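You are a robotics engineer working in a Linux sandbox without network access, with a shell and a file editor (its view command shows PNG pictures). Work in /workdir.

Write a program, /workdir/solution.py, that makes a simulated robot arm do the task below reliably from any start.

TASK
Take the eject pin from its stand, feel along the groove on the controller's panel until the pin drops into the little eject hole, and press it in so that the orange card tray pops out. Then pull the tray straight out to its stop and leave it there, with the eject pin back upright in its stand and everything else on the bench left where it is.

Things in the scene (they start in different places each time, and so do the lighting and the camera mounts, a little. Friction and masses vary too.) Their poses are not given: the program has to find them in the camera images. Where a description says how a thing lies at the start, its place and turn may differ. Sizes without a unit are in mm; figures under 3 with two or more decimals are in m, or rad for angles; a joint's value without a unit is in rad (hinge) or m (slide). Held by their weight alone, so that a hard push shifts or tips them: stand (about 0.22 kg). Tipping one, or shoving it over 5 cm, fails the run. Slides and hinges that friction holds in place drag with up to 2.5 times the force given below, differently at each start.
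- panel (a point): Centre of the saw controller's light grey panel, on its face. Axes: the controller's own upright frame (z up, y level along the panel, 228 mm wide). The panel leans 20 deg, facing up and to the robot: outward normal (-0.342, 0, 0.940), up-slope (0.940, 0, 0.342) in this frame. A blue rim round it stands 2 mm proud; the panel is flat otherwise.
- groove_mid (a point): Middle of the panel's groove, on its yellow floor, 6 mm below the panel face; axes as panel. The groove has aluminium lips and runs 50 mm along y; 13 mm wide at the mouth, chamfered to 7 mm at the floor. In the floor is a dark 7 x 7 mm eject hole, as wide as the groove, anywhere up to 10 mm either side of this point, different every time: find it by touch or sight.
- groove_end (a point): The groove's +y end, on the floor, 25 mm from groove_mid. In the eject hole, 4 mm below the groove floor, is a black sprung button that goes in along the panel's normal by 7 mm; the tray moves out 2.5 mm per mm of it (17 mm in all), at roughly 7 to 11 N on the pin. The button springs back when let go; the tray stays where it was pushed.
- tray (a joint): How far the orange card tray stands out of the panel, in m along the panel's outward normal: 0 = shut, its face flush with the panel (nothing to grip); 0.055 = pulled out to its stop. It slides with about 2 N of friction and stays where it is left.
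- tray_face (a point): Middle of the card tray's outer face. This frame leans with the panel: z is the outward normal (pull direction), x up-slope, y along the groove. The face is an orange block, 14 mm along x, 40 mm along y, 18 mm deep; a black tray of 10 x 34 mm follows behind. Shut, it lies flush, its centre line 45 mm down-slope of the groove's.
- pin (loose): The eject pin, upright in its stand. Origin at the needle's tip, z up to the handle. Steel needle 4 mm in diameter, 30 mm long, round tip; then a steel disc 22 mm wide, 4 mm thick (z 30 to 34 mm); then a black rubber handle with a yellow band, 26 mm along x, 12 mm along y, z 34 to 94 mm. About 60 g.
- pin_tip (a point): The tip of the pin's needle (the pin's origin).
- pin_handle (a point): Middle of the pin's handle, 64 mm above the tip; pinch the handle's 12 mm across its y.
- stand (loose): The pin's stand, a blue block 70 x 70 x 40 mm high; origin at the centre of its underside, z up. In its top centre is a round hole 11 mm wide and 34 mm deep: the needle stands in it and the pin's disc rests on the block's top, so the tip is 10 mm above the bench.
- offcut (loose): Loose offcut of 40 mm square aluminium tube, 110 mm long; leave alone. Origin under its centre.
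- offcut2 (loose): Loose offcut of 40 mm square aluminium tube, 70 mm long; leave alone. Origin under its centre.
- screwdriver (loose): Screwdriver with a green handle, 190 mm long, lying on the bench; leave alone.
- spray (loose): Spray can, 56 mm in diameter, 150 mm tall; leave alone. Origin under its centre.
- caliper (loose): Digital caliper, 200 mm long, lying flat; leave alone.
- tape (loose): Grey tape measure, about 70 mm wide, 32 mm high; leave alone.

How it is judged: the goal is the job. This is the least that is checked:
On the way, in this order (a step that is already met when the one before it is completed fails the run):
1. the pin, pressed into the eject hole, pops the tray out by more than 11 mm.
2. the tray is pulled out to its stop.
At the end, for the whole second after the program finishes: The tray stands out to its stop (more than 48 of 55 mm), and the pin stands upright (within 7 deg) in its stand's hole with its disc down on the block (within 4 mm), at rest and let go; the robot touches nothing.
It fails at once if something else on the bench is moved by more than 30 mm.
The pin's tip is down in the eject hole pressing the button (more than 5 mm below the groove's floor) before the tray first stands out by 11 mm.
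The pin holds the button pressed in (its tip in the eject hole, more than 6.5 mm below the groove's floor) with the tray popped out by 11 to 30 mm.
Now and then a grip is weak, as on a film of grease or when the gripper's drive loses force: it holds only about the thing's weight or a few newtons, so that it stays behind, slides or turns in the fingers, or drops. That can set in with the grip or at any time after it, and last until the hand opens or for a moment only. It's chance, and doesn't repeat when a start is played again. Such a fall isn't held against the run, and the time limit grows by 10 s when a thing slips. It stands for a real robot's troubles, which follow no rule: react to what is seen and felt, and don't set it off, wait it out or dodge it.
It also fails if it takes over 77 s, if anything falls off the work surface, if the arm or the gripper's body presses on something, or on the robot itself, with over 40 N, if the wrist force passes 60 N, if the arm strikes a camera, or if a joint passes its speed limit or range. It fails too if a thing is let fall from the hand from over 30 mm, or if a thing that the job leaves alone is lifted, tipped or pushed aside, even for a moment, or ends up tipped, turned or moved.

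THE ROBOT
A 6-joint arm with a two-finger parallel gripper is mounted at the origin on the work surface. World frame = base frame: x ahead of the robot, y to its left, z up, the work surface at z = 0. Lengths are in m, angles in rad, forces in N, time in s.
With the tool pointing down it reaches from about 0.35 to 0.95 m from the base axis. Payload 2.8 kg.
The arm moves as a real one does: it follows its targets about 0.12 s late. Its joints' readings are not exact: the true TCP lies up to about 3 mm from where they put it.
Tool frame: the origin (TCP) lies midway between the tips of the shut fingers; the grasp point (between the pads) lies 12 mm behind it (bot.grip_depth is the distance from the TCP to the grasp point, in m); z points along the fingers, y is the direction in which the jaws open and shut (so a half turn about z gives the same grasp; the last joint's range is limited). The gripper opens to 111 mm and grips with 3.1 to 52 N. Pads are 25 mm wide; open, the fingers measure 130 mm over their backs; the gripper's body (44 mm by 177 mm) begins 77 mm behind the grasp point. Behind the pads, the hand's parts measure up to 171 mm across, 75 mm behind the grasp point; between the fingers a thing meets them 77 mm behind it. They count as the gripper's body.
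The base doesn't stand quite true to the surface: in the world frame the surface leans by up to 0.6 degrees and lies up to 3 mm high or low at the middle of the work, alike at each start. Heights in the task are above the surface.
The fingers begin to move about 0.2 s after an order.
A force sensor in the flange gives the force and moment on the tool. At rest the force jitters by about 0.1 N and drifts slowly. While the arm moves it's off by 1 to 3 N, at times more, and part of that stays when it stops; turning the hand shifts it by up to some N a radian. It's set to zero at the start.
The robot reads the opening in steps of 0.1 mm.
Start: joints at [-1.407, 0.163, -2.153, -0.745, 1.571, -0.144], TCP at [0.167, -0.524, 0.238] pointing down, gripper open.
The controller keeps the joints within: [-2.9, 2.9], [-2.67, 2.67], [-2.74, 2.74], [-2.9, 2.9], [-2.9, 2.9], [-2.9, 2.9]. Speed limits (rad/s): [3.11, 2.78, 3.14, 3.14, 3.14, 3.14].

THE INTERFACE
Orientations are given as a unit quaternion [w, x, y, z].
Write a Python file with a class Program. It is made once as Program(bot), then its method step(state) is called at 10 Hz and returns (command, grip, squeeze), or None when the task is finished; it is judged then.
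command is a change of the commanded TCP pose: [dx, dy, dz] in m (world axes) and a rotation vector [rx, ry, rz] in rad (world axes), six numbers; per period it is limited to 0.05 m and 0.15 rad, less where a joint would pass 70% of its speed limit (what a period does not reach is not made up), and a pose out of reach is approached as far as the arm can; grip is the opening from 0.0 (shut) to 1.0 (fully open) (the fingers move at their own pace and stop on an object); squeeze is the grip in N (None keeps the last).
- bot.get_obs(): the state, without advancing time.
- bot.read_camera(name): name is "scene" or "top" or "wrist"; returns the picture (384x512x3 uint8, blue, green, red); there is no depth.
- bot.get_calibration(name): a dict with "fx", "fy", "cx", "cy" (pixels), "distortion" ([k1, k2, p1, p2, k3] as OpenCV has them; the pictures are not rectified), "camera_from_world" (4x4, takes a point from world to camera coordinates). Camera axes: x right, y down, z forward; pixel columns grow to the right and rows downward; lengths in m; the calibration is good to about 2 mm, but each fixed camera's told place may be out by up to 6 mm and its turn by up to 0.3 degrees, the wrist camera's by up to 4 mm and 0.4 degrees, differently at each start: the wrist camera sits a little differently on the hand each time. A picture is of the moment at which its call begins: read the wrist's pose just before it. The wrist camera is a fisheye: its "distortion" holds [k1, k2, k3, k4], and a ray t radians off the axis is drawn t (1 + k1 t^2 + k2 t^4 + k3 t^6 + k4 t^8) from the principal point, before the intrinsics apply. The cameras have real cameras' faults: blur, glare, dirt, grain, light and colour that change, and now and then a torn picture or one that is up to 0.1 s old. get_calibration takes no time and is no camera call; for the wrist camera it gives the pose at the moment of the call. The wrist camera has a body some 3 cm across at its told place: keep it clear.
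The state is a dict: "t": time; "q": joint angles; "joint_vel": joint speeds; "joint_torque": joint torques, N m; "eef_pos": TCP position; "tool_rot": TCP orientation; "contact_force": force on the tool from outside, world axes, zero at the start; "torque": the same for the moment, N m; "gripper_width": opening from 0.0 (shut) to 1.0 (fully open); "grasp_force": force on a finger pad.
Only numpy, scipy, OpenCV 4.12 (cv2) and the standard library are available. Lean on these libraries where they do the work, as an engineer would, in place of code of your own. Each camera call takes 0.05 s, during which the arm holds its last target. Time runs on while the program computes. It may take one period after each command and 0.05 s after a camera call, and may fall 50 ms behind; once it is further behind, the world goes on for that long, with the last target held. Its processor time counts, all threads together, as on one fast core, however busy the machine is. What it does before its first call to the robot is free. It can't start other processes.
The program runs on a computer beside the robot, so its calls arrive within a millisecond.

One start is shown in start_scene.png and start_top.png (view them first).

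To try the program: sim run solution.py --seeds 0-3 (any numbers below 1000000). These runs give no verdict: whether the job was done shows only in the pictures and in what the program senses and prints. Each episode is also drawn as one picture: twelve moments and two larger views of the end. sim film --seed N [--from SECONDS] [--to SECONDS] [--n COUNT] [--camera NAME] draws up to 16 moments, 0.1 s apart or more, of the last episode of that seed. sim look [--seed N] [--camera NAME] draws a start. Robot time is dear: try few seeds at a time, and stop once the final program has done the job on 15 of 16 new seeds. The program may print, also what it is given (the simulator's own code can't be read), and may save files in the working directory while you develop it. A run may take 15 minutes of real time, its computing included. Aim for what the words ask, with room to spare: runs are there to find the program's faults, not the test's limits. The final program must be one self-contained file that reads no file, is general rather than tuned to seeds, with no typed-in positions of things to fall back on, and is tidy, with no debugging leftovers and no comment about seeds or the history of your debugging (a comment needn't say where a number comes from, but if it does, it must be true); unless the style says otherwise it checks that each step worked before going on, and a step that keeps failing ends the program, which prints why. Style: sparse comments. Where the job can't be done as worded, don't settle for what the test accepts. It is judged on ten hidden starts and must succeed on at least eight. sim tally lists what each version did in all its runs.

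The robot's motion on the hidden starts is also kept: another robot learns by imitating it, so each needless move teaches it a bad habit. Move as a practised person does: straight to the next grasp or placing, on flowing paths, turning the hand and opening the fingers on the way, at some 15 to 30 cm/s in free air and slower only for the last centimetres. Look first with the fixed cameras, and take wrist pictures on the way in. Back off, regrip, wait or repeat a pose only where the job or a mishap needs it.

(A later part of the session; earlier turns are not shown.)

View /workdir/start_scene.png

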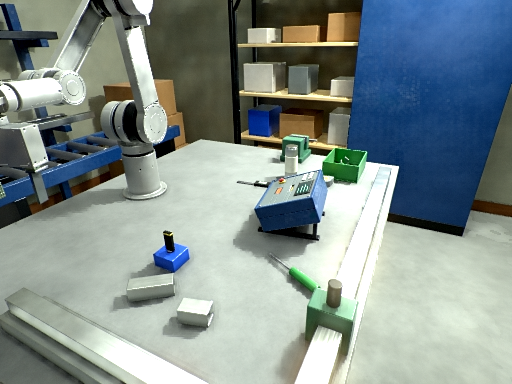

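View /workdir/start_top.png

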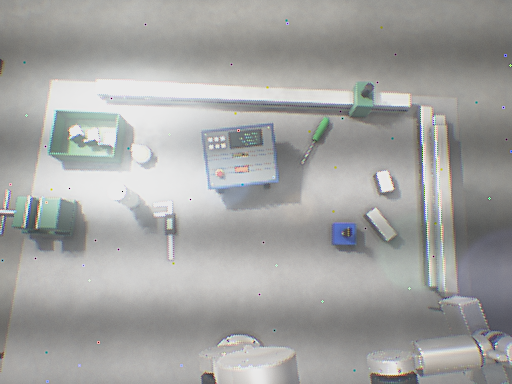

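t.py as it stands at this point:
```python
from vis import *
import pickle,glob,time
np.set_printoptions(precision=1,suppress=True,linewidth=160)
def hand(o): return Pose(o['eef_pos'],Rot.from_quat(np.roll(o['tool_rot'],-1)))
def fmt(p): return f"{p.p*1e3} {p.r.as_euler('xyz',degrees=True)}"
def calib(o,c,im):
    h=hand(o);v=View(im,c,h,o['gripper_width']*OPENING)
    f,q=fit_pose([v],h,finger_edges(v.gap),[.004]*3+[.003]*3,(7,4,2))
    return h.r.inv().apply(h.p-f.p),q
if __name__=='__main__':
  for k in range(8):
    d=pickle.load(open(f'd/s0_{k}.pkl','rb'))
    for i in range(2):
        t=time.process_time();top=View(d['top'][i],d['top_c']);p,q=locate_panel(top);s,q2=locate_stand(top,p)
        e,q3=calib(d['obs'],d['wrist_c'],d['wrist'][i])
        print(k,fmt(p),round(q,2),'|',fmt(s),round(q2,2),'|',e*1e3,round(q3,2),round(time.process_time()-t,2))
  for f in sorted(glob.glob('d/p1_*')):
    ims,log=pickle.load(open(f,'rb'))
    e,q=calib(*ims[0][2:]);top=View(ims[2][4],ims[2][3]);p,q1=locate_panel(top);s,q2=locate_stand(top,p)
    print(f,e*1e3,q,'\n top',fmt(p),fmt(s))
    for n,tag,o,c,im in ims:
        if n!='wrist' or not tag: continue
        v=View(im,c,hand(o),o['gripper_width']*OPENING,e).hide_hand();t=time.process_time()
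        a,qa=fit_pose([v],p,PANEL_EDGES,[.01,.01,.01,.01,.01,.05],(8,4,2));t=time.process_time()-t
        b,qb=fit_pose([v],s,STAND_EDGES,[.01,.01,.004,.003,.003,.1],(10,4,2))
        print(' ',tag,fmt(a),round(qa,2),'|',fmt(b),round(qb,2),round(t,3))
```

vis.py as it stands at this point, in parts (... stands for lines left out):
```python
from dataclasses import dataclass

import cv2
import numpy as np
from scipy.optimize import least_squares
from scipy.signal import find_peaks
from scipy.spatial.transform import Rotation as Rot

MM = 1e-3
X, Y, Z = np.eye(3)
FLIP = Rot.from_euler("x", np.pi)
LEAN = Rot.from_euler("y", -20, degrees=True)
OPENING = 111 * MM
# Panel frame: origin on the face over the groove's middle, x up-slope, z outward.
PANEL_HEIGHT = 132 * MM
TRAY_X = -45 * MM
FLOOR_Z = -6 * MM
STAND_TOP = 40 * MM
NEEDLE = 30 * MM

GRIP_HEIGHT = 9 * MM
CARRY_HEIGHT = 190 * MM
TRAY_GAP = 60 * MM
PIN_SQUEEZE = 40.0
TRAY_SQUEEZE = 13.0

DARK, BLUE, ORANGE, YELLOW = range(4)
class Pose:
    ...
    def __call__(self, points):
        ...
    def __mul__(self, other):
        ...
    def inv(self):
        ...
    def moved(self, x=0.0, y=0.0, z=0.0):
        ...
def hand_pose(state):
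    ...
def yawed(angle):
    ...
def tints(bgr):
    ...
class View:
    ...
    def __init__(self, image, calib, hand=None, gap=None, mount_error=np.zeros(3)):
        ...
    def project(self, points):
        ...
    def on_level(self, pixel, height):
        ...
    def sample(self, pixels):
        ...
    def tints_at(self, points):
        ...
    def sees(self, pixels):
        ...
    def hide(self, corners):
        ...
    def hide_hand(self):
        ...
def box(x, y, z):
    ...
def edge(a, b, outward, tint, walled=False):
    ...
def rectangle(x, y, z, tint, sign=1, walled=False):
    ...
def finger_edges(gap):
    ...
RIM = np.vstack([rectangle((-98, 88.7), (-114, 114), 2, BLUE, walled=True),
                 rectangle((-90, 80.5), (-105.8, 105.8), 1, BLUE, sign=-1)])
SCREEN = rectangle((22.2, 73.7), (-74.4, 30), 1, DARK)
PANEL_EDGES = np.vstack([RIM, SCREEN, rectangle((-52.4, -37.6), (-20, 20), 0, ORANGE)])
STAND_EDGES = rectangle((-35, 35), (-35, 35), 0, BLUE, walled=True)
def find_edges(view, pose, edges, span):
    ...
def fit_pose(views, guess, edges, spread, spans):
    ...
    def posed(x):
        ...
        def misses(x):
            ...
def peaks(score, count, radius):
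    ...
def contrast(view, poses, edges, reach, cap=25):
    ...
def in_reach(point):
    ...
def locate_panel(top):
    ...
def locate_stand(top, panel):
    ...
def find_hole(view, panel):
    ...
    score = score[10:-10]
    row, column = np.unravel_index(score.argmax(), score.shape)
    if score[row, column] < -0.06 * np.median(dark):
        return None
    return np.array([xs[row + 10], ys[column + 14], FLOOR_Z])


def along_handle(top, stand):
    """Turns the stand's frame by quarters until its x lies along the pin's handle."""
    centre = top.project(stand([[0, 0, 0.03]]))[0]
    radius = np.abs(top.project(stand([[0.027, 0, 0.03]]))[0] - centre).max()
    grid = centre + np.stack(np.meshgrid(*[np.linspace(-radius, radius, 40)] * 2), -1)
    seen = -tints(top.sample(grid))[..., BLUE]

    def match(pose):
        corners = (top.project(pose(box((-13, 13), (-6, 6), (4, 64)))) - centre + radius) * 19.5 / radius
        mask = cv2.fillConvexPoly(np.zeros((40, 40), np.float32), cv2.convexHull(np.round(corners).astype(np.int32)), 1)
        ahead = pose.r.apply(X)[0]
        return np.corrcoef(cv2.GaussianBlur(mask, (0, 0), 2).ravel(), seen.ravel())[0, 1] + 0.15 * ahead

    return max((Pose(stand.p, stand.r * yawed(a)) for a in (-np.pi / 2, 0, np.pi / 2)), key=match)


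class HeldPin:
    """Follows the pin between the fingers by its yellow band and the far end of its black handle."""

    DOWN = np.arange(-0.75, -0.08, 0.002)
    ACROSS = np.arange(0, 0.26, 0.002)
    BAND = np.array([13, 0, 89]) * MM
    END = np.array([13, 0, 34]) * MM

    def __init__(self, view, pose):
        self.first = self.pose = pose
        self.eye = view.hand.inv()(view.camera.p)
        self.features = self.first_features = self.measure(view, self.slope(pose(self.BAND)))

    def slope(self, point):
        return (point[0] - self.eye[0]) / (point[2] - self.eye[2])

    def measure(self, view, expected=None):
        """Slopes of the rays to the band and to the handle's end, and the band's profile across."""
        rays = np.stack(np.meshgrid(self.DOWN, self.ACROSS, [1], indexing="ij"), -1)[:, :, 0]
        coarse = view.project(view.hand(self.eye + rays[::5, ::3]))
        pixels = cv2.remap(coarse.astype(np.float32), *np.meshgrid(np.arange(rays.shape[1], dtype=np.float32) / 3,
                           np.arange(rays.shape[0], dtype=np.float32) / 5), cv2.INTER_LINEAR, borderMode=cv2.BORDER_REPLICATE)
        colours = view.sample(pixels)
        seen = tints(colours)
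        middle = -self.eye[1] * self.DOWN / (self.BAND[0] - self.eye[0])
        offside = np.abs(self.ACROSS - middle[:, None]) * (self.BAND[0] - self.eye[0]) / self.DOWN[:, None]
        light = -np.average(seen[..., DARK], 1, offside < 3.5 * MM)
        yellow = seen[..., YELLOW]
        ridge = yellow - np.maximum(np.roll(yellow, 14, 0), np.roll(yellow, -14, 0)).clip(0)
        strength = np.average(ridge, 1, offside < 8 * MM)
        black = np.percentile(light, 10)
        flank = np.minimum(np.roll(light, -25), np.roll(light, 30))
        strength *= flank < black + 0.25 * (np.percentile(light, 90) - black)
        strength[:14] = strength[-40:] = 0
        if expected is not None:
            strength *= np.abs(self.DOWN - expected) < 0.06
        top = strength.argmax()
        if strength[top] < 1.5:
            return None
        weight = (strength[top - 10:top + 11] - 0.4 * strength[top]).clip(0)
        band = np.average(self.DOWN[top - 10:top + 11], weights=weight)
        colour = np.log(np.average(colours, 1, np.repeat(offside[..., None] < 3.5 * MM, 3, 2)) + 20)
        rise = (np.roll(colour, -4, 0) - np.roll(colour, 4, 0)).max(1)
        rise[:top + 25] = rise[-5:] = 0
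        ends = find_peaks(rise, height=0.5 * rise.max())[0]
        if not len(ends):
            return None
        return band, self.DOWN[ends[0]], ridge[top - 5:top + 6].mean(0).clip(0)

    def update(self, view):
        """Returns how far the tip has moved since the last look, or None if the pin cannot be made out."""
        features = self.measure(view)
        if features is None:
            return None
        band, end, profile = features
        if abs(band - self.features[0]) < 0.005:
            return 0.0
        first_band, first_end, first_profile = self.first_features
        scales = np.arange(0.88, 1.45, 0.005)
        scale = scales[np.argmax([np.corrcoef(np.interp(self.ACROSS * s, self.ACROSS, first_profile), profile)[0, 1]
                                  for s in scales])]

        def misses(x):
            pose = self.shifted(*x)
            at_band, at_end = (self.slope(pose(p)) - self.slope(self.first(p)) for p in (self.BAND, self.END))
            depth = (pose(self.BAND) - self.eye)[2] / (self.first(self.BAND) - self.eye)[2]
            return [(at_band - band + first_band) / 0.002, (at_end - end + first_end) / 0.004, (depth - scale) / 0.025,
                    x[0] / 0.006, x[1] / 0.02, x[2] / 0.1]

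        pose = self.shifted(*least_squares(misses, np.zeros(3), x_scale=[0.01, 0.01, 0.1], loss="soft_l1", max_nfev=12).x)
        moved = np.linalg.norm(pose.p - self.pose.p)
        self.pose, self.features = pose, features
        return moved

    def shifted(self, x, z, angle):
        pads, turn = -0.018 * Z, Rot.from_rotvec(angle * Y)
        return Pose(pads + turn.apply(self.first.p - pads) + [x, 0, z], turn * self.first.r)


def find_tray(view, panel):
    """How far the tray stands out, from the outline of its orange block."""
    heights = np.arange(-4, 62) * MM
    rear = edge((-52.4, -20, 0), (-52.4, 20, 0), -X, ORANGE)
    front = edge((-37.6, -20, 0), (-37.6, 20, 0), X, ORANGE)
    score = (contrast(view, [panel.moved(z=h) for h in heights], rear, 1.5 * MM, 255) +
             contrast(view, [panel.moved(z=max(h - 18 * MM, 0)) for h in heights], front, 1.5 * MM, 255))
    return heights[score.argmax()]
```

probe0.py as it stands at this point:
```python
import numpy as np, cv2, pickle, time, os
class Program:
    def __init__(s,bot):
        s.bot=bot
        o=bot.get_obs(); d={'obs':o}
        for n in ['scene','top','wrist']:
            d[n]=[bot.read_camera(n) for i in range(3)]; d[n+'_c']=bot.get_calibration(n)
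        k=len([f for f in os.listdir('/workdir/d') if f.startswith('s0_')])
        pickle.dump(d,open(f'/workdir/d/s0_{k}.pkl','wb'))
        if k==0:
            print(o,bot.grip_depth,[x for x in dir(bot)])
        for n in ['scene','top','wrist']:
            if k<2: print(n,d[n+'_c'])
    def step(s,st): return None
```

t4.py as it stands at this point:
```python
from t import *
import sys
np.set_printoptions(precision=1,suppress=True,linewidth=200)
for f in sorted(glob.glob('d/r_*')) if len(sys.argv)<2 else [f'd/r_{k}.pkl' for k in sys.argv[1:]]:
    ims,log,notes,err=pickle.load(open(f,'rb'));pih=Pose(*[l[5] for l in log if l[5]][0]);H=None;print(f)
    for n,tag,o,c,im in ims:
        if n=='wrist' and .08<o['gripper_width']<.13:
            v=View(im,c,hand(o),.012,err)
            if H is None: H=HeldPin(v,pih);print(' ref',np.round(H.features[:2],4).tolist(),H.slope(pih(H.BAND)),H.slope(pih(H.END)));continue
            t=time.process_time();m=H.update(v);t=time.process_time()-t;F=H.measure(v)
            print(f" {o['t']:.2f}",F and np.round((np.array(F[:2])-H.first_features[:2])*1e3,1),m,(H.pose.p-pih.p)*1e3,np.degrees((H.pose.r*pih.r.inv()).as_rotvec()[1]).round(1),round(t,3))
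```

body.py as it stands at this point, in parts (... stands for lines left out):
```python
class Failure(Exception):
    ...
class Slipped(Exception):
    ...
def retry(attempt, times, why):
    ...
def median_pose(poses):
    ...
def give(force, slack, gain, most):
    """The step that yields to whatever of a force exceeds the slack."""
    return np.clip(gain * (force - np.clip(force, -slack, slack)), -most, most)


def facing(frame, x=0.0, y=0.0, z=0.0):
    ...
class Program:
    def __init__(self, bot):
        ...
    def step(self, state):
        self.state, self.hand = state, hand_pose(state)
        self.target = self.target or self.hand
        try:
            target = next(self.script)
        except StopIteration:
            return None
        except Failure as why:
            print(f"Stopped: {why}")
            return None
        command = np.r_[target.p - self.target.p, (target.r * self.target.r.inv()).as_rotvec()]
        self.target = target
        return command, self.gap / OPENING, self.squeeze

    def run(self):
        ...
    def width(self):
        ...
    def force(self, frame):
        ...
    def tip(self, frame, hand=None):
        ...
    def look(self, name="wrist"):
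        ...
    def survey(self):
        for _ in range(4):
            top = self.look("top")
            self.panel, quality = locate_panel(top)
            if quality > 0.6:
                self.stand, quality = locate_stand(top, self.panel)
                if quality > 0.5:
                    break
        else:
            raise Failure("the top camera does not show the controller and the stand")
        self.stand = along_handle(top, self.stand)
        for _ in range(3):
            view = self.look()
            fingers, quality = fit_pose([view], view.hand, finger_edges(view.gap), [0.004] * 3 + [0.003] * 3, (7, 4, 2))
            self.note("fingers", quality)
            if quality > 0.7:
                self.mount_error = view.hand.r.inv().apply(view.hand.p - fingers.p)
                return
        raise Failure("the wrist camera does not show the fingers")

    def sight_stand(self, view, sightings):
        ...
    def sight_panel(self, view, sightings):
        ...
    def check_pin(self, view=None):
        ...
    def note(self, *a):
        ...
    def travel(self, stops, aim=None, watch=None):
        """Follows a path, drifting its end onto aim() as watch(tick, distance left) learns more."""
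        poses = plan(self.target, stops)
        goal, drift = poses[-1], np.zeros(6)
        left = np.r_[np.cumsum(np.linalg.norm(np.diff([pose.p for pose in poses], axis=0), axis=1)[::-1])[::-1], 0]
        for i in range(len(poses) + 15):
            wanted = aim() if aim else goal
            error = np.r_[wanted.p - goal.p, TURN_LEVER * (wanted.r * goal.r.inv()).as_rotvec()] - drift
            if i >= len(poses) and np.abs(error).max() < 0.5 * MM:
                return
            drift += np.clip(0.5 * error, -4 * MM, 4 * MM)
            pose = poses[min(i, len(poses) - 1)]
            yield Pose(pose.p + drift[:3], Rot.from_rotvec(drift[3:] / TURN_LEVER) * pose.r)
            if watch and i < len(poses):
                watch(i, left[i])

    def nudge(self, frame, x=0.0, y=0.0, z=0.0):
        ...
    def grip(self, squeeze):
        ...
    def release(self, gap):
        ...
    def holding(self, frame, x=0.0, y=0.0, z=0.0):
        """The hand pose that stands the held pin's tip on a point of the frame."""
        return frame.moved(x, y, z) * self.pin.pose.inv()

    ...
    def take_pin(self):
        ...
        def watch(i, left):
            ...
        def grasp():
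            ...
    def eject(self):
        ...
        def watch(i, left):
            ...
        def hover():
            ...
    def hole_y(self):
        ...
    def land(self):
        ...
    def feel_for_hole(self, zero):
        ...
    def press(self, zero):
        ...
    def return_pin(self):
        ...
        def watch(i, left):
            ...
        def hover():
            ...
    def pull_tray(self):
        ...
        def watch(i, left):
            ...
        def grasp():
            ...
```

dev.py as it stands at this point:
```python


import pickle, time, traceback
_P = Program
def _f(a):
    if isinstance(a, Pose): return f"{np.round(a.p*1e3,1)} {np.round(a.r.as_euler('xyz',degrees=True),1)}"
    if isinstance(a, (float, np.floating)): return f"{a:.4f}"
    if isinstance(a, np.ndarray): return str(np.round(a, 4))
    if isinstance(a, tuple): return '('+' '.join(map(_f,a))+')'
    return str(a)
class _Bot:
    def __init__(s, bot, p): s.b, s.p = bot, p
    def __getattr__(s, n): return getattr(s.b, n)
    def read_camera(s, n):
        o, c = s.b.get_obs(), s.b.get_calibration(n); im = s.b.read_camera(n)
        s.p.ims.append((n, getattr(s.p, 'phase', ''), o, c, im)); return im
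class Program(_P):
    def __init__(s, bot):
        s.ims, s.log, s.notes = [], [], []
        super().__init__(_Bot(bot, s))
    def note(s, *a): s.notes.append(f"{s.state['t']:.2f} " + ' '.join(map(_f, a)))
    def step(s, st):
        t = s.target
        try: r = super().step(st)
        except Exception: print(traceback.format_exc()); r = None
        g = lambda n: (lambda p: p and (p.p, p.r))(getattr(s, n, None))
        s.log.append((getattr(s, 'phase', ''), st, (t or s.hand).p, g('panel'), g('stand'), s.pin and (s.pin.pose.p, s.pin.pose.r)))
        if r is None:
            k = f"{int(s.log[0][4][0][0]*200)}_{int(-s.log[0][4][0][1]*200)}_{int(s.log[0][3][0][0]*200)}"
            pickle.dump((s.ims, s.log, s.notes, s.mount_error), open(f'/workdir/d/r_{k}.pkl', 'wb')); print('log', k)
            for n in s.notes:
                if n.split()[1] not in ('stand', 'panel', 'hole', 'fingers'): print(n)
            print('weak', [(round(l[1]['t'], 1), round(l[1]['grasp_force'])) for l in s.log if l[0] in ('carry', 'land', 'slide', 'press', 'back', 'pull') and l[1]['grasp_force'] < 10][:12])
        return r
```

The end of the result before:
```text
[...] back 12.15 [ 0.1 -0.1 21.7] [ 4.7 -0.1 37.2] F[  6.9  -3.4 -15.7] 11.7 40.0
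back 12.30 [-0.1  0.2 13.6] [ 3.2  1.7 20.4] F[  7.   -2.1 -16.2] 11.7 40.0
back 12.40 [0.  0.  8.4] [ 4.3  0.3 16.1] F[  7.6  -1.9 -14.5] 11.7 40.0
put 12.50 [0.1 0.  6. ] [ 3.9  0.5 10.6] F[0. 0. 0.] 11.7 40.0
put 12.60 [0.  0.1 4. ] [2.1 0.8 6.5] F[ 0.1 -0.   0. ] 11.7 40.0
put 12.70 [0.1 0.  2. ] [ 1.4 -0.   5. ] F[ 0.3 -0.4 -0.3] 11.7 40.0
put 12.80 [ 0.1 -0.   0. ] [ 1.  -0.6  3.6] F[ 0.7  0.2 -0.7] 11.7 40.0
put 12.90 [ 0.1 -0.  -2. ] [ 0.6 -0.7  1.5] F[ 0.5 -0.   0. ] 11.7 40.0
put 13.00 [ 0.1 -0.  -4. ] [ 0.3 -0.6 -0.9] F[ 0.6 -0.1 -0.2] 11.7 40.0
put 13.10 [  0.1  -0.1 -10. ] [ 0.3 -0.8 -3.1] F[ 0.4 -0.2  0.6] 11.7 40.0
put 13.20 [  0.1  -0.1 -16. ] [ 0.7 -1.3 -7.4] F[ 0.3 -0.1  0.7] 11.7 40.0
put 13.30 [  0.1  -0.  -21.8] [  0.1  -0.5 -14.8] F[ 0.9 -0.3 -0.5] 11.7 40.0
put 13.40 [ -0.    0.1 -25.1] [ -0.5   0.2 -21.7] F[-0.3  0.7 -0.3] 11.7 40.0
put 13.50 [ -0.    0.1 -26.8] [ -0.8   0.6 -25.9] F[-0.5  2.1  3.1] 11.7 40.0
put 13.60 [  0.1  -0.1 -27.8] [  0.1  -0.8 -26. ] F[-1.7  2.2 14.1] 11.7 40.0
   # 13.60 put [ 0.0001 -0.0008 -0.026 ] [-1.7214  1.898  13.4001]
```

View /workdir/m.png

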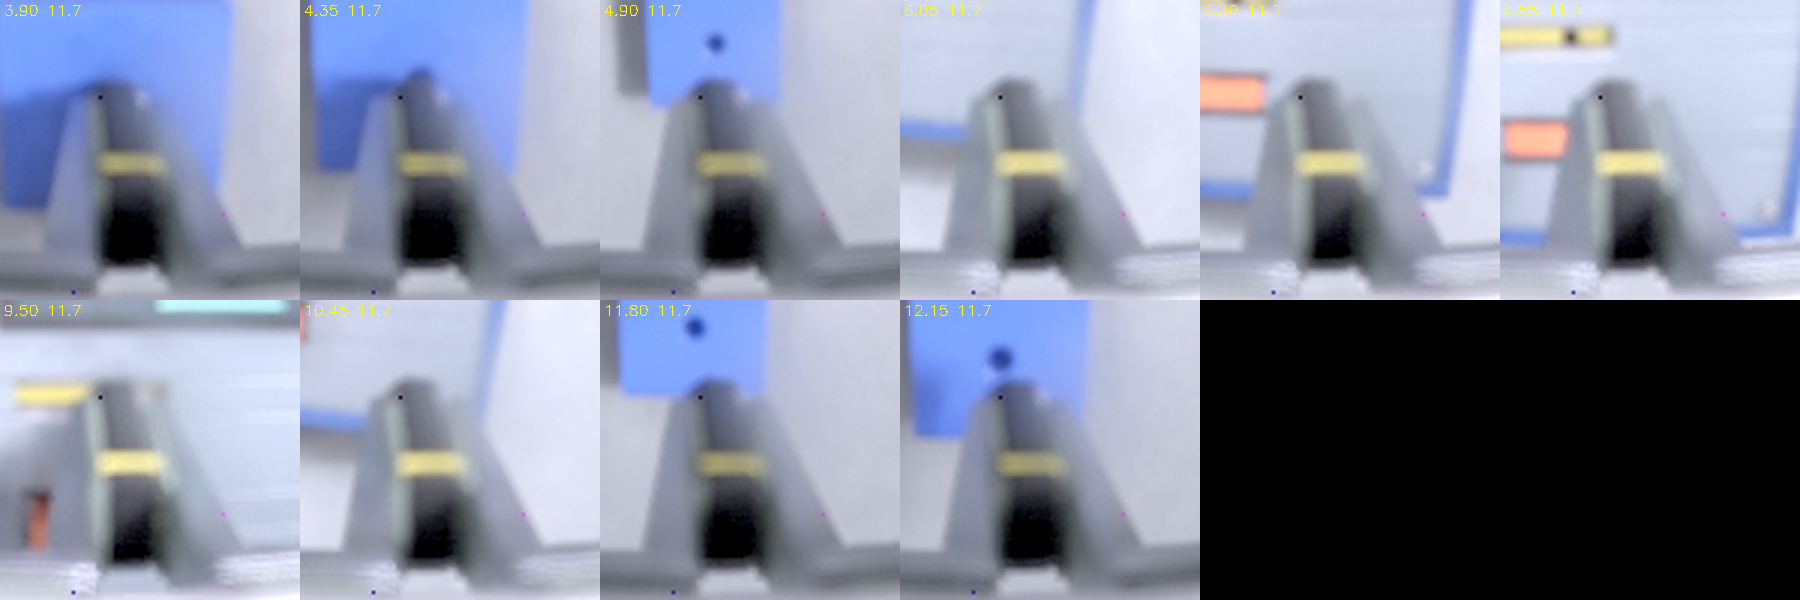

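```bash
cd /workdir; cat > t5.py <<'E'
from t import *
np.set_printoptions(precision=1,suppress=True,linewidth=200)
A=[]
for f in sorted(glob.glob('d/r_*')):
    ims,log,notes,err=pickle.load(open(f,'rb'))
    pr=[l for l in log if l[0]=='press']
    if len(pr)<8: continue
    pn=Pose(*pr[0][3]);st=Pose(*pr[0][4]);pih=Pose(*[l[5] for l in log if l[5]][0])
    b=pn.inv()((hand(pr[-1][1])*pih).p)
    g=[l for l in log if l[0]=='grip'];gz=[l for l in log if l[0]=='rel']
    # true groove height given the stand top is at 40
    z=pn(b+[0,0,.017])[2]-st.p[2]+.04
    v=[x for x in ims if x[0]=='wrist'][0]
    print(f[4:-4].ljust(11),'stand',st.p*1e3,'panel',pn.p*1e3,'bottom',(b+[0,0,.017])*1e3,'z|40 %.1f'%(z*1e3),'err',err*1e3,'bright',np.median(v[4]),'slip' if any('SLIP' in n for n in notes) else '')
E
python3 t5.py
```

```text
104_36_122  stand [ 524.6 -183.4   43. ] panel [614.5 165.7 132.3] bottom [-0.1 -7.8  0.4] z|40 129.6 err [-2.   1.   2.8] bright 42.0 
109_33_127  stand [ 544.4 -170.1   44. ] panel [636.2  75.4 131.8] bottom [ 1.7  7.3 -7.6] z|40 121.3 err [-0.6 -1.5  2.8] bright 100.0 slip
111_37_135  stand [ 566.  -187.8   40.1] panel [685.5   1.9 132.2] bottom [ 0.1 -4.5 -2.7] z|40 129.6 err [-1.3  0.4 -1.9] bright 115.0 
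83_32_138   stand [ 420.5 -167.6   49.1] panel [695.3 131.7 133.1] bottom [-0.7 -7.4  6.8] z|40 130.2 err [-1.   4.4  2.8] bright 133.0 slip
85_54_130   stand [ 430.9 -266.1   43.1] panel [658.2  45.6 131.9] bottom [ -0.1 -11.4   1.6] z|40 130.2 err [1.4 1.2 2.7] bright 126.0 
88_45_139   stand [ 446.4 -230.4   42.1] panel [699.   47.1 132.8] bottom [ 0.3 -4.4  4.4] z|40 134.9 err [-3.4 -0.4 -0.6] bright 27.0 
90_46_118   stand [ 452.3 -226.9   44.8] panel [593.8 -27.1 132.3] bottom [-1.3 -2.2  2.2] z|40 129.2 err [-0.9  0.5  2.5] bright 61.0 
90_47_135   stand [ 455.6 -236.1   43.8] panel [678.   93.7 132.1] bottom [-1.   5.2  5.5] z|40 133.2 err [-0.6  1.6  1.5] bright 75.0 slip
91_53_137   stand [ 455.3 -271.8   42.7] panel [683.9  41.  132.4] bottom [0.1 7.  1.6] z|40 131.2 err [-0.9 -1.1  1.7] bright 105.0 
92_47_113   stand [ 463.6 -235.2   41.1] panel [568.7  53.7 130.6] bottom [ 0.4  0.6 -0. ] z|40 129.7 err [-0.4 -0.8  4.4] bright 119.0 
94_51_111   stand [ 465.8 -260.2   43.1] panel [553.6  49.7 131.5] bottom [-0.6  3.   1.4] z|40 129.5 err [ 2.1 -0.   0.3] bright 115.0 
96_43_121   stand [ 484.5 -216.6   45. ] panel [611.7 -18.5 131.8] bottom [-0.6 -9.4  3.3] z|40 129.7 err [ 1.5  3.2 -1.1] bright 115.0 
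99_41_137   stand [ 501.5 -209.5   43.3] panel [690.1  23.6 132.2] bottom [-0.1 -0.5  1.3] z|40 130.0 err [ 1.  -0.3  1.3] bright 105.0
```

```bash
cd /workdir; python3 - <<'E'
s=open('vis.py').read()
a=s.index("class HeldPin");b=s.index("def find_tray")
s=s[:a]+'''class HeldPin:
    """Follows the pin between the fingers by its yellow band and the far end of its black handle.

    Rays are given by their slopes in the hand's frame: dx/dz (DOWN) and dy/dz (ACROSS)."""

    DOWN = np.arange(-0.75, -0.08, 0.002)
    ACROSS = np.arange(0, 0.26, 0.005)
    BAND = np.array([13, 0, 89]) * MM
    END = np.array([13, 0, 34]) * MM

    def __init__(self, view, pose):
        self.first = self.pose = pose
        self.eye = view.hand.inv()(view.camera.p)
        self.band, self.strength = self.slope(pose(self.BAND)), 0.0
        self.ends = [self.slope(pose(self.END))]
        self.reference = None
        self.update(view)

    @property
    def slide(self):
        return np.linalg.norm(self.pose.p - self.first.p)

    def slope(self, point):
        return (point[0] - self.eye[0]) / (point[2] - self.eye[2])

    def measure(self, view):
        rays = np.stack(np.meshgrid(self.DOWN, self.ACROSS, [1], indexing="ij"), -1)[:, :, 0]
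        colours = view.sample(view.project(view.hand(self.eye + rays)))
        depth = (self.BAND[0] - self.eye[0]) / self.DOWN[:, None]
        offside = np.abs(self.eye[1] + self.ACROSS * depth)
        middle = np.average(colours, 1, np.repeat(offside[..., None] < 3.5 * MM, 3, 2))
        light, yellow = middle.mean(1), tints(colours)[..., YELLOW]
        ridge = yellow - np.maximum(np.roll(yellow, 14, 0), np.roll(yellow, -14, 0)).clip(0)
        strength = np.average(ridge, 1, offside < 8 * MM)
        black, bright = np.percentile(light, [10, 90])
        tops = [i for i in find_peaks(strength, height=max(1.2, 0.25 * self.strength), distance=14)[0]
                if 35 < i < len(light) - 40 and light[i - 35:i - 15].min() < black + 0.3 * (bright - black)]
        if not tops:
            return None
        top = min(tops, key=lambda i: (abs(self.DOWN[i] - self.band) + 0.02) / min(strength[i], 5))
        self.strength = min(strength[top], 16)
        band = np.average(self.DOWN[top - 10:top + 11], weights=(strength[top - 10:top + 11] - 0.4 * strength[top]).clip(0))
        rise = np.log((np.roll(middle, -4, 0) + 20) / (np.roll(middle, 4, 0) + 20)).max(1)
        rise[:top + 35] = rise[-5:] = 0
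        end = self.DOWN[np.argmax(rise >= 0.6 * rise.max()):][:12]
        end = end[rise[np.searchsorted(self.DOWN, end)].argmax()]
        return band, end, ridge[top - 5:top + 6].mean(0).clip(0)

    def update(self, view):
        """Whether the pin has moved in the fingers since the last look."""
        features = self.measure(view)
        if features is None:
            return False
        band, end, profile = features
        if self.reference is None:
            self.reference, self.band = features, band
        if abs(band - self.band) < 0.006:
            if self.pose is self.first:
                self.ends.append(end)
            return False
        first_band, _, first_profile = self.reference
        scales = np.arange(0.85, 1.45, 0.01)
        fits = [np.interp(self.ACROSS * s, self.ACROSS, first_profile) for s in scales]
        scale = scales[np.argmax([fit @ profile / (np.linalg.norm(fit) + 1e-9) for fit in fits])]

        def misses(x):
            pose = self.shifted(*x)
            at_band, at_end = (self.slope(pose(p)) - self.slope(self.first(p)) for p in (self.BAND, self.END))
            depth = (pose(self.BAND) - self.eye)[2] / (self.first(self.BAND) - self.eye)[2]
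            downhill = x[0] + 0.22 * max(x[1], 0)
            return [(at_band - band + first_band) / 0.002, (at_end - end + np.median(self.ends)) / 0.008,
                    (depth - scale) / 0.05, downhill / (1 * MM + 0.12 * abs(x[1])), x[2] / 0.04, min(x[1] + 8 * MM, 0) / MM]

        fit = least_squares(misses, np.zeros(3), x_scale=[0.01, 0.01, 0.1], loss="soft_l1", max_nfev=15)
        self.pose, self.band = self.shifted(*fit.x), band
        return True

    def shifted(self, x, z, angle):
        pads, turn = -0.018 * Z, Rot.from_rotvec(angle * Y)
        return Pose(pads + turn.apply(self.first.p - pads) + [x, 0, z], turn * self.first.r)


'''+s[b:]
a=s.index("def along_handle");b=s.index("class HeldPin")
s=s[:a]+'''def handle_match(view, stand):
    """How well the outline of a handle standing along the frame's x fits what hides the blue block."""
    corners = view.project(stand(box((-13, 13), (-6, 6), (4, 64))))
    xs = np.linspace(-30, 30, 40) * MM
    pixels = view.project(stand(np.stack(np.meshgrid(xs, xs, [0]), -1)[:, :, 0])).reshape(-1, 2)
    hull = ConvexHull(corners).equations
    inside = np.clip(0.5 - (pixels @ hull[:, :2].T + hull[:, 2]).max(1) / 3, 0, 1)
    clear = view.sees(pixels)
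    if clear.sum() < 200 or inside[clear].std() == 0:
        return 0.0
    return np.corrcoef(inside[clear], -tints(view.sample(pixels[None]))[0, clear, BLUE])[0, 1]


def along_handle(view, stand):
    """Turns the stand's frame by quarters until its x lies along the pin's handle."""
    turned = [Pose(stand.p, stand.r * yawed(a)) for a in (-np.pi / 2, 0, np.pi / 2)]
    return max(turned, key=lambda pose: handle_match(view, pose) + 0.15 * pose.r.apply(X)[0])


'''+s[b:]
s=s.replace("from scipy.spatial.t","from scipy.spatial import ConvexHull\nfrom scipy.spatial.t").replace("GRIP_HEIGHT = 9","GRIP_HEIGHT = 11").replace("132 * MM","130 * MM")
open('vis.py','w').write(s)
E
cat > t4.py <<'E'
from t import *
import sys
np.set_printoptions(precision=1,suppress=True,linewidth=250)
for k in range(8):
    d=pickle.load(open(f'd/s0_{k}.pkl','rb'))
    top=View(d['top'][0],d['top_c']);p,q=locate_panel(top);s,q2=locate_stand(top,p)
    print([round(handle_match(top,Pose(s.p,s.r*yawed(a))),2) for a in (0,np.pi/2)])
for f in sorted(glob.glob('d/r_*')) if len(sys.argv)<2 else [f'd/r_{k}.pkl' for k in sys.argv[1:]]:
    ims,log,notes,err=pickle.load(open(f,'rb'));pih=Pose(*[l[5] for l in log if l[5]][0]);H=None;out='';st=Pose(*log[-1][4]);hm=[]
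    for n,tag,o,c,im in ims:
        if n=='wrist' and tag=='take' and o['gripper_width']>.2:
            v=View(im,c,hand(o),o['gripper_width']*OPENING,err).hide_hand();hm.append([handle_match(v,Pose(st.p,st.r*yawed(a))) for a in (0,np.pi/2)])
        if n=='wrist' and .08<o['gripper_width']<.13:
            v=View(im,c,hand(o),.012,err)
            if H is None: H=HeldPin(v,pih);out+=f' ref {(H.band-H.slope(pih(H.BAND)))*1e3:.0f} s{H.strength:.0f}:';continue
            t=time.process_time();m=H.update(v);t=time.process_time()-t;F=H.measure(v)
            out+=' None' if F is None else f" {(F[0]-H.reference[0])*1e3:.0f}/{(F[1]-np.median(H.ends))*1e3:.0f}"
            if m: out+=f" <{o['t']:.1f} {(H.pose.p-pih.p)*1e3} {np.degrees((H.pose.r*pih.r.inv()).as_rotvec()[1]):.1f}deg {t:.3f}s>"
    print(f[4:-4],np.round(np.array(hm)*100).astype(int).tolist(),'\n  ',out)
E
python3 t4.py
```

```text
[np.float64(0.91), np.float64(0.74)]
[np.float64(0.9), np.float64(0.9)]
[np.float64(0.95), np.float64(0.85)]
[np.float64(0.91), np.float64(0.83)]
[np.float64(0.92), np.float64(0.85)]
[np.float64(0.91), np.float64(0.79)]
[np.float64(0.92), np.float64(0.72)]
[np.float64(0.9), np.float64(0.75)]
104_36_122 [[90, 70], [82, 72], [88, 66], [88, 67]] 
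    ref 7 s12: 0/6 -0/-2 -3/0 -3/-1 -3/0 -2/0 -2/-4 -3/0 0/0 0/-4
109_33_127 [[85, 61], [88, 72], [90, 78], [90, 78]] 
    ref -1 s16: -0/0 -1/3 -0/0 0/0 -0/0 -84/-44 <10.5 [-3.1  0.  -8.4] 0.5deg 0.014s> -89/-34 -88/-34 -88/-38
111_37_135 [[94, 63], [92, 64], [94, 71]] 
    ref 0 s0: 0/-4 1/-2 -1/0 0/0 -0/0 -1/-6 2/-6 -0/-10 -0/-1 -0/-4
83_32_138 [[85, 64], [92, 74], [88, 72], [89, 71]] 
    ref 35 s16: -1/20 -1/3 1/0 2/0 2/0 2/0 1/0 -0/0 -1/-6
85_54_130 [[92, 71], [88, 69], [84, 60], [85, 58]] 
    ref 7 s16: 0/0 0/-3 1/0 2/0 1/0 2/0 3/-6 1/0 0/-4 1/-6
88_45_139 [[88, 69], [88, 64], [91, 66]] 
    ref 8 s4: -1/9 -0/-5 9/3 <5.2 [-0.8  0.   4.3] 0.2deg 0.013s> 10/-1 9/-1 8/-1 10/5 9/-5 10/-1 10/5 10/-1
88_53_122 [[90, 71], [88, 66], [86, 63], [88, 70]] 
    ref 6 s16: -0/12 -0/0 -0/0 0/-4 -0/0 -0/0
90_46_118 [[85, 61], [86, 66], [88, 76], [91, 79]] 
    ref 15 s13: 0/29 0/1 0/4 1/0 1/0 0/0 1/2 1/0 1/32 0/2 0/0
90_47_135 [[88, 67], [87, 67], [90, 76], [91, 82]] 
    ref 13 s10: -0/29 18/7 <4.6 [-0.7  0.   4.3] -0.3deg 0.012s> 18/13 18/9 18/9 18/19 19/13 18/9 18/9 18/5
90_53_117 [[89, 59], [90, 61], [92, 66], [90, 73]] 
    ref 18 s9: -0/0 1/0 -1/0 -1/-4 0/-4 0/-2 1/0 -0/0 1/4 -0/-4
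90_57_129 [[89, 63], [89, 68], [89, 74], [86, 73]] 
    ref 6 s16: -0/4 0/-6 -1/0 -1/-4 -1/-4 -1/-4
91_53_137 [[87, 76], [88, 71], [88, 66], [89, 66]] 
    ref 1 s15: -0/25 -0/-1 -1/0 -1/-2 -1/-2 -2/-1 -2/0 -0/1 -0/0
92_47_113 [[89, 64], [83, 60], [86, 64], [88, 61]] 
    ref 2 s16: 0/-2 1/-1 -1/2 -1/-1 -1/2 0/-1 3/0 -1/3 1/0 2/0
94_51_111 [[88, 68], [87, 68], [88, 70]] 
    ref 11 s16: 0/19 -1/1 -2/2 -2/0 -2/0 -2/0 -0/0 -2/-4 -2/2 -1/0 -0/-4
96_43_121 [[92, 66], [91, 64], [94, 69]] 
    ref 12 s16: 1/-6 2/0 1/4 1/2 1/0 3/2 1/0 1/-4 1/-2
99_41_137 [[92, 64], [93, 67], [94, 76], [94, 81]] 
    ref 5 s16: -1/16 -0/-2 -0/0 -1/0 -0/0 -0/0 1/0 -1/0 -0/0 -0/-4
```

```bash
cd /workdir; python3 - <<'E'
s=open('vis.py').read()
s=s.replace("""            return [(at_band - band + first_band) / 0.002, (at_end - end + np.median(self.ends)) / 0.008,
                    (depth - scale) / 0.05, downhill / (1 * MM + 0.12 * abs(x[1])), x[2] / 0.04, min(x[1] + 8 * MM, 0) / MM]""",
"""            past_disc = min(pose.p[2] - self.END[2], 0)
            return [(at_band - band + first_band) / 0.002, (at_end - end + np.median(self.ends)) / 0.008,
                    (depth - scale) / 0.05, downhill / (1 * MM + 0.12 * abs(x[1])), x[2] / 0.04, past_disc / MM]""")
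open('vis.py','w').write(s)
E
cat > body.py <<'E'


class Failure(Exception):
    pass


class PinLost(Exception):
    pass


def median_pose(poses):
    turns = [(pose.r * poses[0].r.inv()).as_rotvec() for pose in poses]
    return Pose(np.median([pose.p for pose in poses], 0), Rot.from_rotvec(np.median(turns, 0)) * poses[0].r)


def give(force, slack, gain, most):
    """The step that yields to whatever of a force exceeds the slack."""
    return np.clip(gain * (force - np.clip(force, -slack, slack)), -most, most)


def facing(frame, x=0.0, y=0.0, z=0.0):
    return Pose(frame([x, y, z]), frame.r * FLIP)


class Program:
    def __init__(self, bot):
        self.bot = bot
        self.gap, self.squeeze = OPENING, PIN_SQUEEZE
        self.mount_error = np.zeros(3)
        self.target = self.pin = None
        self.holes = []
        self.popped = False
        self.script = self.run()

    def step(self, state):
        self.state, self.hand = state, hand_pose(state)
        self.target = self.target or self.hand
        try:
            target = next(self.script)
        except StopIteration:
            return None
        except Failure as why:
            print(f"Stopped: {why}")
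            return None
        command = np.r_[target.p - self.target.p, (target.r * self.target.r.inv()).as_rotvec()]
        self.target = target
        return command, self.gap / OPENING, self.squeeze

    def run(self):
        self.survey()
        trouble = None
        for _ in range(4):
            try:
                if not self.popped:
                    yield from self.take_pin()
                    yield from self.eject()
                    yield from self.return_pin()
                    if not self.popped:
                        raise Failure("the pin did not find the eject button")
                yield from self.pull_tray()
                if self.popped:
                    return
                trouble = "the tray does not pop out"
            except PinLost:
                trouble = "the pin keeps getting away"
                yield from self.recover_pin()
        raise Failure(trouble)

    # Senses

    @property
    def width(self):
        return self.state["gripper_width"] * OPENING

    def force(self, frame):
        return frame.r.inv().apply(self.state["contact_force"])

    def tip(self, frame, hand=None):
        return frame.inv()(((hand or self.hand) * self.pin.pose).p)

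    def look(self, name="wrist"):
        state, calib = self.bot.get_obs(), self.bot.get_calibration(name)
        image = self.bot.read_camera(name)
        if name != "wrist":
            return View(image, calib)
        return View(image, calib, hand_pose(state), state["gripper_width"] * OPENING, self.mount_error)

    def survey(self):
        for _ in range(5):
            top = self.look("top")
            self.panel, quality = locate_panel(top)
            if quality > 0.6:
                self.stand, quality = locate_stand(top, self.panel)
                if quality > 0.5:
                    break
        else:
            raise Failure("the top camera does not show the controller and the stand")
        self.stand = along_handle(top, self.stand)
        for _ in range(5):
            view = self.look()
            fingers, quality = fit_pose([view], view.hand, finger_edges(view.gap), [0.004] * 3 + [0.003] * 3, (7, 4, 2))
            self.note("fingers", quality)
            if quality > 0.6:
                self.mount_error = view.hand.r.inv().apply(view.hand.p - fingers.p)
                return
        raise Failure("the wrist camera does not show the fingers")

    def sight_stand(self, view, sightings):
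        spread = [0.01, 0.01, 0.005, 0.001, 0.001, 0.1]
        pose, quality = fit_pose([view], self.stand, STAND_EDGES, spread, (10, 4, 2))
        self.note("stand", pose, quality)
        if quality < 0.7:
            return None
        # The block's size in the picture is a poorer measure of range than its known height.
        ray = pose.p - view.camera.p
        sightings.append(Pose(pose.p + ray * (STAND_TOP - pose.p[2]) / ray[2], pose.r))
        self.stand = median_pose(sightings)
        return pose

    def sight_panel(self, view, sightings):
        spread = [0.01, 0.01, 0.006, 0.004, 0.004, 0.05]
        pose, quality = fit_pose([view], self.panel, PANEL_EDGES, spread, (8, 4, 2))
        self.note("panel", pose, quality)
        if quality < 0.6:
            return None
        sightings.append(pose)
        self.panel = median_pose(sightings[-4:])
        return pose

    def check_pin(self, view=None):
        """Raises PinLost if the fingers are empty; returns whether the view shows a slip."""
        if self.width < 8 * MM:
            raise PinLost
        slipped = view is not None and self.pin.update(view)
        if slipped:
            self.note("SLIP", self.pin.pose)
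        return slipped

    def note(self, *a):
        pass

    # Motion

    def travel(self, stops, aim=None, watch=None):
        """Follows a path, drifting its end onto aim() as watch(tick, distance left) learns more."""
        poses = plan(self.target, stops)
        goal, drift = poses[-1], np.zeros(6)
        hops = np.linalg.norm(np.diff([pose.p for pose in poses], axis=0), axis=1)
        left = hops.sum() - np.r_[0, np.cumsum(hops)]
        for i in range(len(poses) + 15):
            wanted = aim() if aim else goal
            error = np.r_[wanted.p - goal.p, TURN_LEVER * (wanted.r * goal.r.inv()).as_rotvec()] - drift
            if i >= len(poses) and np.abs(error).max() < 0.5 * MM:
                return
            drift += np.clip(0.5 * error, -6 * MM, 6 * MM)
            pose = poses[min(i, len(poses) - 1)]
            yield Pose(pose.p + drift[:3], Rot.from_rotvec(drift[3:] / TURN_LEVER) * pose.r)
            if watch and i < len(poses):
                watch(i, left[i])

    def rise(self, goal, below=0.0):
        """The stop that draws the hand back to carrying height, unless the goal is close by."""
        climb = CARRY_HEIGHT + below - self.target.p[2]
        if climb < 0.005 or np.linalg.norm((goal.p - self.target.p)[:2]) < 0.06:
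            return []
        return [(self.target.moved(z=-climb), 0.25, max(climb - 0.065, 0.02))]

    def nudge(self, frame, x=0.0, y=0.0, z=0.0):
        return Pose(self.target.p + frame.r.apply([x, y, z]), self.target.r)

    def grip(self, squeeze):
        self.gap, self.squeeze = 0.0, squeeze
        for _ in range(12):
            before = self.width
            yield self.target
            stalled = before - self.width < 0.5 * MM and self.state["grasp_force"] > 0.5
            if self.state["grasp_force"] > 0.5 * squeeze or stalled or self.width < 3 * MM:
                return

    def release(self, gap):
        held, self.gap = self.width, gap
        for _ in range(10):
            yield self.target
            if self.width > min(held + 4 * MM, gap - 2 * MM):
                return

    def holding(self, frame, x=0.0, y=0.0, z=0.0):
        """The hand pose that stands the held pin's tip on a point of the frame."""
        return frame.moved(x, y, z) * self.pin.pose.inv()

    # The pin

    def pin_grasp(self):
        """Low on the handle, but high enough for the gripper's body to clear the controller."""
        pose = facing(self.stand, z=GRIP_HEIGHT)
        body = self.panel.inv()(pose(box((-22, 22), np.linspace(-89, 89, 12), [-86])))
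        over = np.all(np.abs(body[:, :2]) < [0.11, 0.126], axis=1)
        return pose.moved(z=-min(np.max(10 * MM - body[over, 2], initial=0), 25 * MM))

    def take_pin(self):
        self.phase = "take"
        for _ in range(3):
            sightings, matches = [], []

            def watch(i, left):
                if 0.045 < left < 0.19 and i % 2:
                    view = self.look().hide_hand()
                    seen = self.sight_stand(view, sightings)
                    if seen:
                        matches.append([handle_match(view, Pose(seen.p, seen.r * yawed(a))) for a in (0, np.pi / 2)])
                if 0.07 < left < 0.13 and len(matches) > 1:
                    along, across = np.median(matches, 0)
                    return along < max(0.55, across)

            self.gap = 38 * MM
            above = facing(self.stand, x=-0.02, z=0.14)
            stops = [(above, 0.3, 0.05), (facing(self.stand, z=0.07), 0.16, 0.02), (self.pin_grasp(), 0.15, 0)]
            yield from self.travel(self.rise(above) + stops, self.pin_grasp, watch)
            self.note("match", np.array(matches).ravel())
            if sightings:
                break
        else:
            raise Failure("the wrist camera does not show the stand")
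        yield from self.grip(PIN_SQUEEZE)
        if abs(self.width - 12 * MM) > 2 * MM:
            raise PinLost
        view = self.look()
        seated = view.hand.inv()(self.stand([0, 0, -NEEDLE]))
        self.pin = HeldPin(view, Pose(seated * [1, 0, 1], FLIP))
        self.note("grasp", seated, self.width)

    def eject(self):
        for attempt, aside in enumerate(np.array([0, 0, -3.5, 3.5, -7]) * MM):
            yield from self.carry_to_groove(aside, trust_sight=attempt == 0)
            zero = yield from self.land()
            if zero is not None and (yield from self.feel_for_hole(zero)) and (yield from self.press(zero)):
                self.popped = True
                return

    def carry_to_groove(self, aside, trust_sight):
        self.phase = "carry"
        sightings = []

        def watch(i, left):
            self.check_pin()
            near = 0.015 < left < 0.13 and i % 2
            if near or i in (3, 8):
                view = self.look()
                self.check_pin(view)
                seen = near and self.sight_panel(view.hide_hand(), sightings)
                hole = find_hole(view, seen) if seen else None
                if hole is not None and left > 0.03:
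                    self.holes.append(hole[1])
                    self.note("hole", hole)

        def hover():
            start = np.median(self.holes) - 10 * MM if self.holes and trust_sight else -18 * MM
            return self.holding(self.panel, aside, start, 0.3 * self.pin.slide + abs(aside))

        over = self.holding(self.panel, y=-0.025, z=0.07)
        way = self.rise(over, self.pin.pose.p[2])
        way += [(over, 0.3, 0.05)] if way else [(self.nudge(self.panel, z=0.035), 0.1, 0.015)]
        yield from self.travel(way + [(hover(), 0.12, 0)], hover, watch)

    def land(self):
        """Lowers the tip onto the groove's floor; returns the force reading from before the touch."""
        self.phase = "land"
        readings = []
        while self.tip(self.panel, self.target)[2] > FLOOR_Z - 12 * MM:
            # Creeping along the groove already takes up the joints' friction for the slide.
            yield self.nudge(self.panel, y=0.2 * MM, z=-0.8 * MM)
            self.check_pin()
            readings.append(self.force(self.panel))
            zero = np.median(readings[-9:], 0)
            if len(readings) > 2 and (readings[-1] - zero)[2] > 2.2:
                return zero
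        self.check_pin(self.look())
        return None

    def feel_for_hole(self, zero):
        self.phase = "slide"
        hole = np.median(self.holes) if self.holes else np.inf
        levels = []
        while self.tip(self.panel, self.target)[1] < 17 * MM:
            self.check_pin()
            force, tip = self.force(self.panel) - zero, self.tip(self.panel)
            if force[2] > 2:
                levels.append(tip[2])
            sunk = len(levels) > 1 and tip[2] < min(levels[-5:]) - 1.2 * MM
            at_hole = abs(tip[1] - hole) < 2.8 * MM
            if force[2] < 2 and (sunk or at_hole) or force[1] < -12:
                self.note("drop", tip, hole)
                yield self.nudge(self.panel, y=np.clip(hole - tip[1] - 1.5 * MM, 0, 1.2 * MM) * at_hole, z=-0.8 * MM)
                return True
            yield self.nudge(self.panel, give(force[0], 2, 0.05 * MM, 0.5 * MM), 0.9 * MM,
                             give(force[2] - 7, 2, 0.07 * MM, 0.3 * MM))
        self.check_pin(self.look())
        return False

    def press(self, zero):
        """Pushes until the button, having given way over its stroke, is felt to bottom."""
        self.phase = "press"
        loads, met, slipped = [], None, False
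        for _ in range(45):
            self.check_pin()
            force, height = self.force(self.panel) - zero, self.panel.inv()(self.hand.p)[2]
            if met is None and force[2] > 5:
                met = height
            stroke = 0.0 if met is None else met - height
            loads.append(force[2])
            firm = force[2] > 24
            if firm or stroke > 5.5 * MM and not slipped and force[2] > max(9, np.median(loads[-6:-1]) + 2.5):
                slipped = self.check_pin(self.look())
                if firm or not slipped:
                    self.note("pressed", stroke, force, self.tip(self.panel))
                    return stroke > 5 * MM
            yield self.nudge(self.panel, *give(force[:2], 2, 0.05 * MM, 0.5 * MM), -(1.1 if stroke < 3.5 * MM else 0.6) * MM)
        self.check_pin(self.look())
        return False

    def return_pin(self):
        for attempt, aside in enumerate(np.array([0, 0, -4.5, 4.5, -9, 9]) * MM):
            self.phase = "back"
            sightings = []

            def watch(i, left):
                self.check_pin()
                if i == 8 or 0.015 < left < 0.14 and i % 3 == 0:
                    view = self.look()
                    self.check_pin(view)
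                    if attempt == 1:
                        self.sight_stand(view.hide_hand(), sightings)

            def hover():
                return self.holding(self.stand, x=aside, z=7 * MM + 0.3 * self.pin.slide)

            over = self.holding(self.stand, z=CARRY_HEIGHT - STAND_TOP)
            way = self.rise(over, self.pin.pose.p[2])
            way += [(over, 0.3, 0.1)] if way else []
            way += [(self.holding(self.stand, z=0.045), 0.25, 0.015), (hover(), 0.15, 0)]
            yield from self.travel(way, hover, watch)
            if (yield from self.seat_pin(self.pin.pose, 0.3 * self.pin.slide)):
                yield from self.release(TRAY_GAP)
                return
        raise Failure("the pin does not go into its stand")

    def seat_pin(self, in_hand, doubt):
        """Lowers the pin until something stops it; returns whether its needle went into the stand."""
        self.phase = "put"
        readings = []
        for _ in range(60):
            self.check_pin()
            height, aimed = (self.stand.inv()((hand * in_hand).p)[2] for hand in (self.hand, self.target))
            readings.append(self.force(self.stand))
            force = readings[-1] - np.median(readings[-7:], 0)
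            if force[2] > 2.5 or height < -NEEDLE - 5 * MM - doubt:
                break
            speed = np.clip(0.45 * (aimed + NEEDLE - doubt - 1 * MM), 0.7 * MM, 6 * MM if aimed < -4 * MM - doubt else 2 * MM)
            yield self.nudge(self.stand, *give(force[:2], 2, 0.1 * MM, 0.5 * MM), -speed)
        self.note("put", height, force)
        return height < -NEEDLE + 10 * MM

    def recover_pin(self):
        self.phase = "recover"
        self.note("LOST")
        self.gap = 38 * MM
        yield from self.travel([(Pose(np.r_[self.target.p[:2], 0.28], FLIP), 0.2, 0)])
        for _ in range(5):
            yield self.target
        for n in ("wrist", "top", "scene"):
            self.look(n)
        raise Failure("pin lost")

    # The tray

    def pull_tray(self):
        out, doubt = POPPED, 0.0
        for attempt in range(4):
            seen = yield from self.reach_tray(out, leaving_stand=attempt == 0)
            if seen < 10 * MM:
                self.popped = False
                return
            stopped = yield from self.draw_tray(TRAY_STOP - out - doubt)
            self.phase = "rel"
            yield from self.release(TRAY_GAP)
            yield from self.travel([(facing(self.panel, TRAY_X, z=TRAY_STOP + 0.03), 0.15, 0)])
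            yield self.target
            view = self.look().hide_hand()
            seen = find_tray(view, self.sight_panel(view, []) or self.panel)
            self.note("tray", seen, stopped)
            if stopped and seen > TRAY_STOP - 5 * MM:
                return
            out, doubt = np.clip(seen - 2 * MM, POPPED, TRAY_STOP), 4 * MM
        raise Failure("the tray does not come out to its stop")

    def reach_tray(self, out, leaving_stand):
        """Brings the open fingers round the tray's block; returns how far it was seen to stand out."""
        self.phase = "totray"
        sightings, heights, matches = [], [], []

        def watch(i, left):
            if leaving_stand and i in (3, 4):
                matches.append(handle_match(self.look().hide_hand(), self.stand))
                self.note("seated", matches[-1])
                if i == 4 and max(matches) < 0.5:
                    raise PinLost
            elif 0.03 < left < 0.13 and i % 2:
                view = self.look().hide_hand()
                seen = self.sight_panel(view, sightings)
                if seen:
                    heights.append(find_tray(view, seen))

        def grasp():
            return facing(self.panel, TRAY_X, z=out - 12.5 * MM)

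        over = facing(self.panel, TRAY_X, z=0.11)
        way = self.rise(over, 0.01) + [(over, 0.3, 0.06)] if leaving_stand else []
        yield from self.travel(way + [(grasp(), 0.13, 0)], grasp, watch)
        self.note("heights", np.array(heights))
        return np.median(heights) if heights else out

    def draw_tray(self, free):
        """Pulls along the panel's normal, slowly once past the free travel; returns whether the stop was felt."""
        self.phase = "grip"
        panel, zero = self.panel, self.force(self.panel)
        yield from self.grip(TRAY_SQUEEZE)
        self.phase = "pull"
        start = panel.inv()(self.hand.p)[2]
        loads = []
        for i in range(50):
            force = self.force(panel) - zero
            drawn, aimed = (panel.inv()(hand.p)[2] - start for hand in (self.hand, self.target))
            loads.append(-force[2])
            if abs(self.width - 40 * MM) > 4 * MM or drawn > free + 10 * MM:
                break
            if loads[-1] > 12 or drawn > free - 5 * MM and i > 5 and loads[-1] > max(np.median(loads) + 4, 7):
                self.note("pulled", drawn, force)
                return True
            speed = np.clip(0.4 * (free - 1.5 * MM - aimed), 0.55 * MM, min(1.5 * (i + 1), 5) * MM)
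            yield self.nudge(panel, *give(force[:2], 4, 0.08 * MM, 1.5 * MM), speed)
        return False
E
sed -i 's/^FLOOR_Z = /POPPED = 17 * MM\nTRAY_STOP = 55 * MM\nFLOOR_Z = /' vis.py
sed -i "s/l\[1\]\['grasp_force'\] < 10\]\[:12\]/l[1]['grasp_force'] < (9 if l[0]=='pull' else 35)][:8]/" dev.py
cat vis.py mot.py body.py dev.py > run.py; sim run run.py --seeds 8,11,13,17 | grep -v drawn
```

```text
seed 8: ran (23.1 s)
  peaks (forces smoothed over 0.04 s; joint_speed as a share of its limit): {'wrist_N': 27.97, 'joint_speed': 0.3}
  printed:
    log 88_53_122
    3.00 match [0.8997 0.7025 0.8864 0.6531 0.8652 0.6427 0.8806 0.7127]
    3.50 grasp [0.0005 0.0003 0.0418] 0.0117
    8.95 drop [ 0.0011 -0.0048 -0.009 ] -0.0030
    10.35 pressed 0.0074 [-1.2285  1.4131 16.4861] [-0.0011 -0.0027 -0.0201]
    15.10 put -0.0300 [-1.2646 -0.1782  6.3337]
    15.80 seated 0.8569
    15.95 seated 0.8769
    18.65 heights [0.023 0.024 0.021]
    20.65 pulled 0.0378 [ 14.7412   0.5847 -22.266 ]
    21.75 tray 0.0580 True
    weak []
seed 11: ran (22.05 s)
  peaks (forces smoothed over 0.04 s; joint_speed as a share of its limit): {'wrist_N': 25.76, 'joint_speed': 0.31}
  printed:
    log 90_53_117
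    3.10 match [0.9222 0.5991 0.9052 0.6085 0.9245 0.6614 0.9121 0.738 ]
    3.60 grasp [0.0003 0.0001 0.0419] 0.0117
    8.25 drop [ 0.0012  0.0054 -0.006 ] 0.0080
    9.55 pressed 0.0072 [-2.6836 -0.4018 18.8722] [ 0.0002  0.0077 -0.0177]
    14.15 put -0.0300 [-0.3425  0.3066  6.4706]
    14.85 seated 0.8460
    15.00 seated 0.8859
    17.60 heights [0.021 0.021 0.019]
    19.60 pulled 0.0375 [  7.8995   3.9862 -11.839 ]
    20.70 tray 0.0580 True
    weak []
seed 13: ran (21.95 s)
  peaks (forces smoothed over 0.04 s; joint_speed as a share of its limit): {'wrist_N': 27.37, 'joint_speed': 0.34}
  printed:
    log 109_33_127
    3.70 match [0.8565 0.6212 0.8759 0.7172 0.8971 0.7774 0.8947 0.7845]
    4.20 grasp [-0.0008 -0.0013  0.0424] 0.0117
    8.85 drop [ 0.0012  0.0067 -0.0083] 0.0090
    10.05 pressed 0.0071 [-0.7845 -2.6797 16.7943] [ 0.0002  0.0086 -0.0194]
    14.35 put -0.0301 [-0.6321  0.3582  5.0536]
    15.05 seated 0.8693
    15.20 seated 0.8918
    17.50 heights [0.018 0.019 0.02 ]
    19.50 pulled 0.0377 [ 12.463    0.3168 -17.5138]
    20.60 tray 0.0560 True
    weak []
seed 17: ran (22.25 s)
  peaks (forces smoothed over 0.04 s; joint_speed as a share of its limit): {'wrist_N': 26.42, 'joint_speed': 0.28}
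  printed:
    log 90_57_129
    3.10 match [0.8925 0.6285 0.8837 0.7008 0.8961 0.7311 0.8699 0.7337]
    3.60 grasp [-0.0003 -0.0006  0.0421] 0.0117
    8.45 drop [ 0.0006 -0.0052 -0.0076] -0.0030
    9.95 pressed 0.0073 [-5.2735  2.1532 20.271 ] [ 0.0009 -0.004  -0.0191]
    14.45 put -0.0301 [-0.1192  1.2367  5.7581]
    15.15 seated 0.8423
    15.30 seated 0.8748
    17.80 heights [0.021 0.02  0.017]
    19.90 pulled 0.0377 [  1.093   -9.0592 -13.811 ]
    20.90 tray 0.0550 True
    weak []
4 run
```

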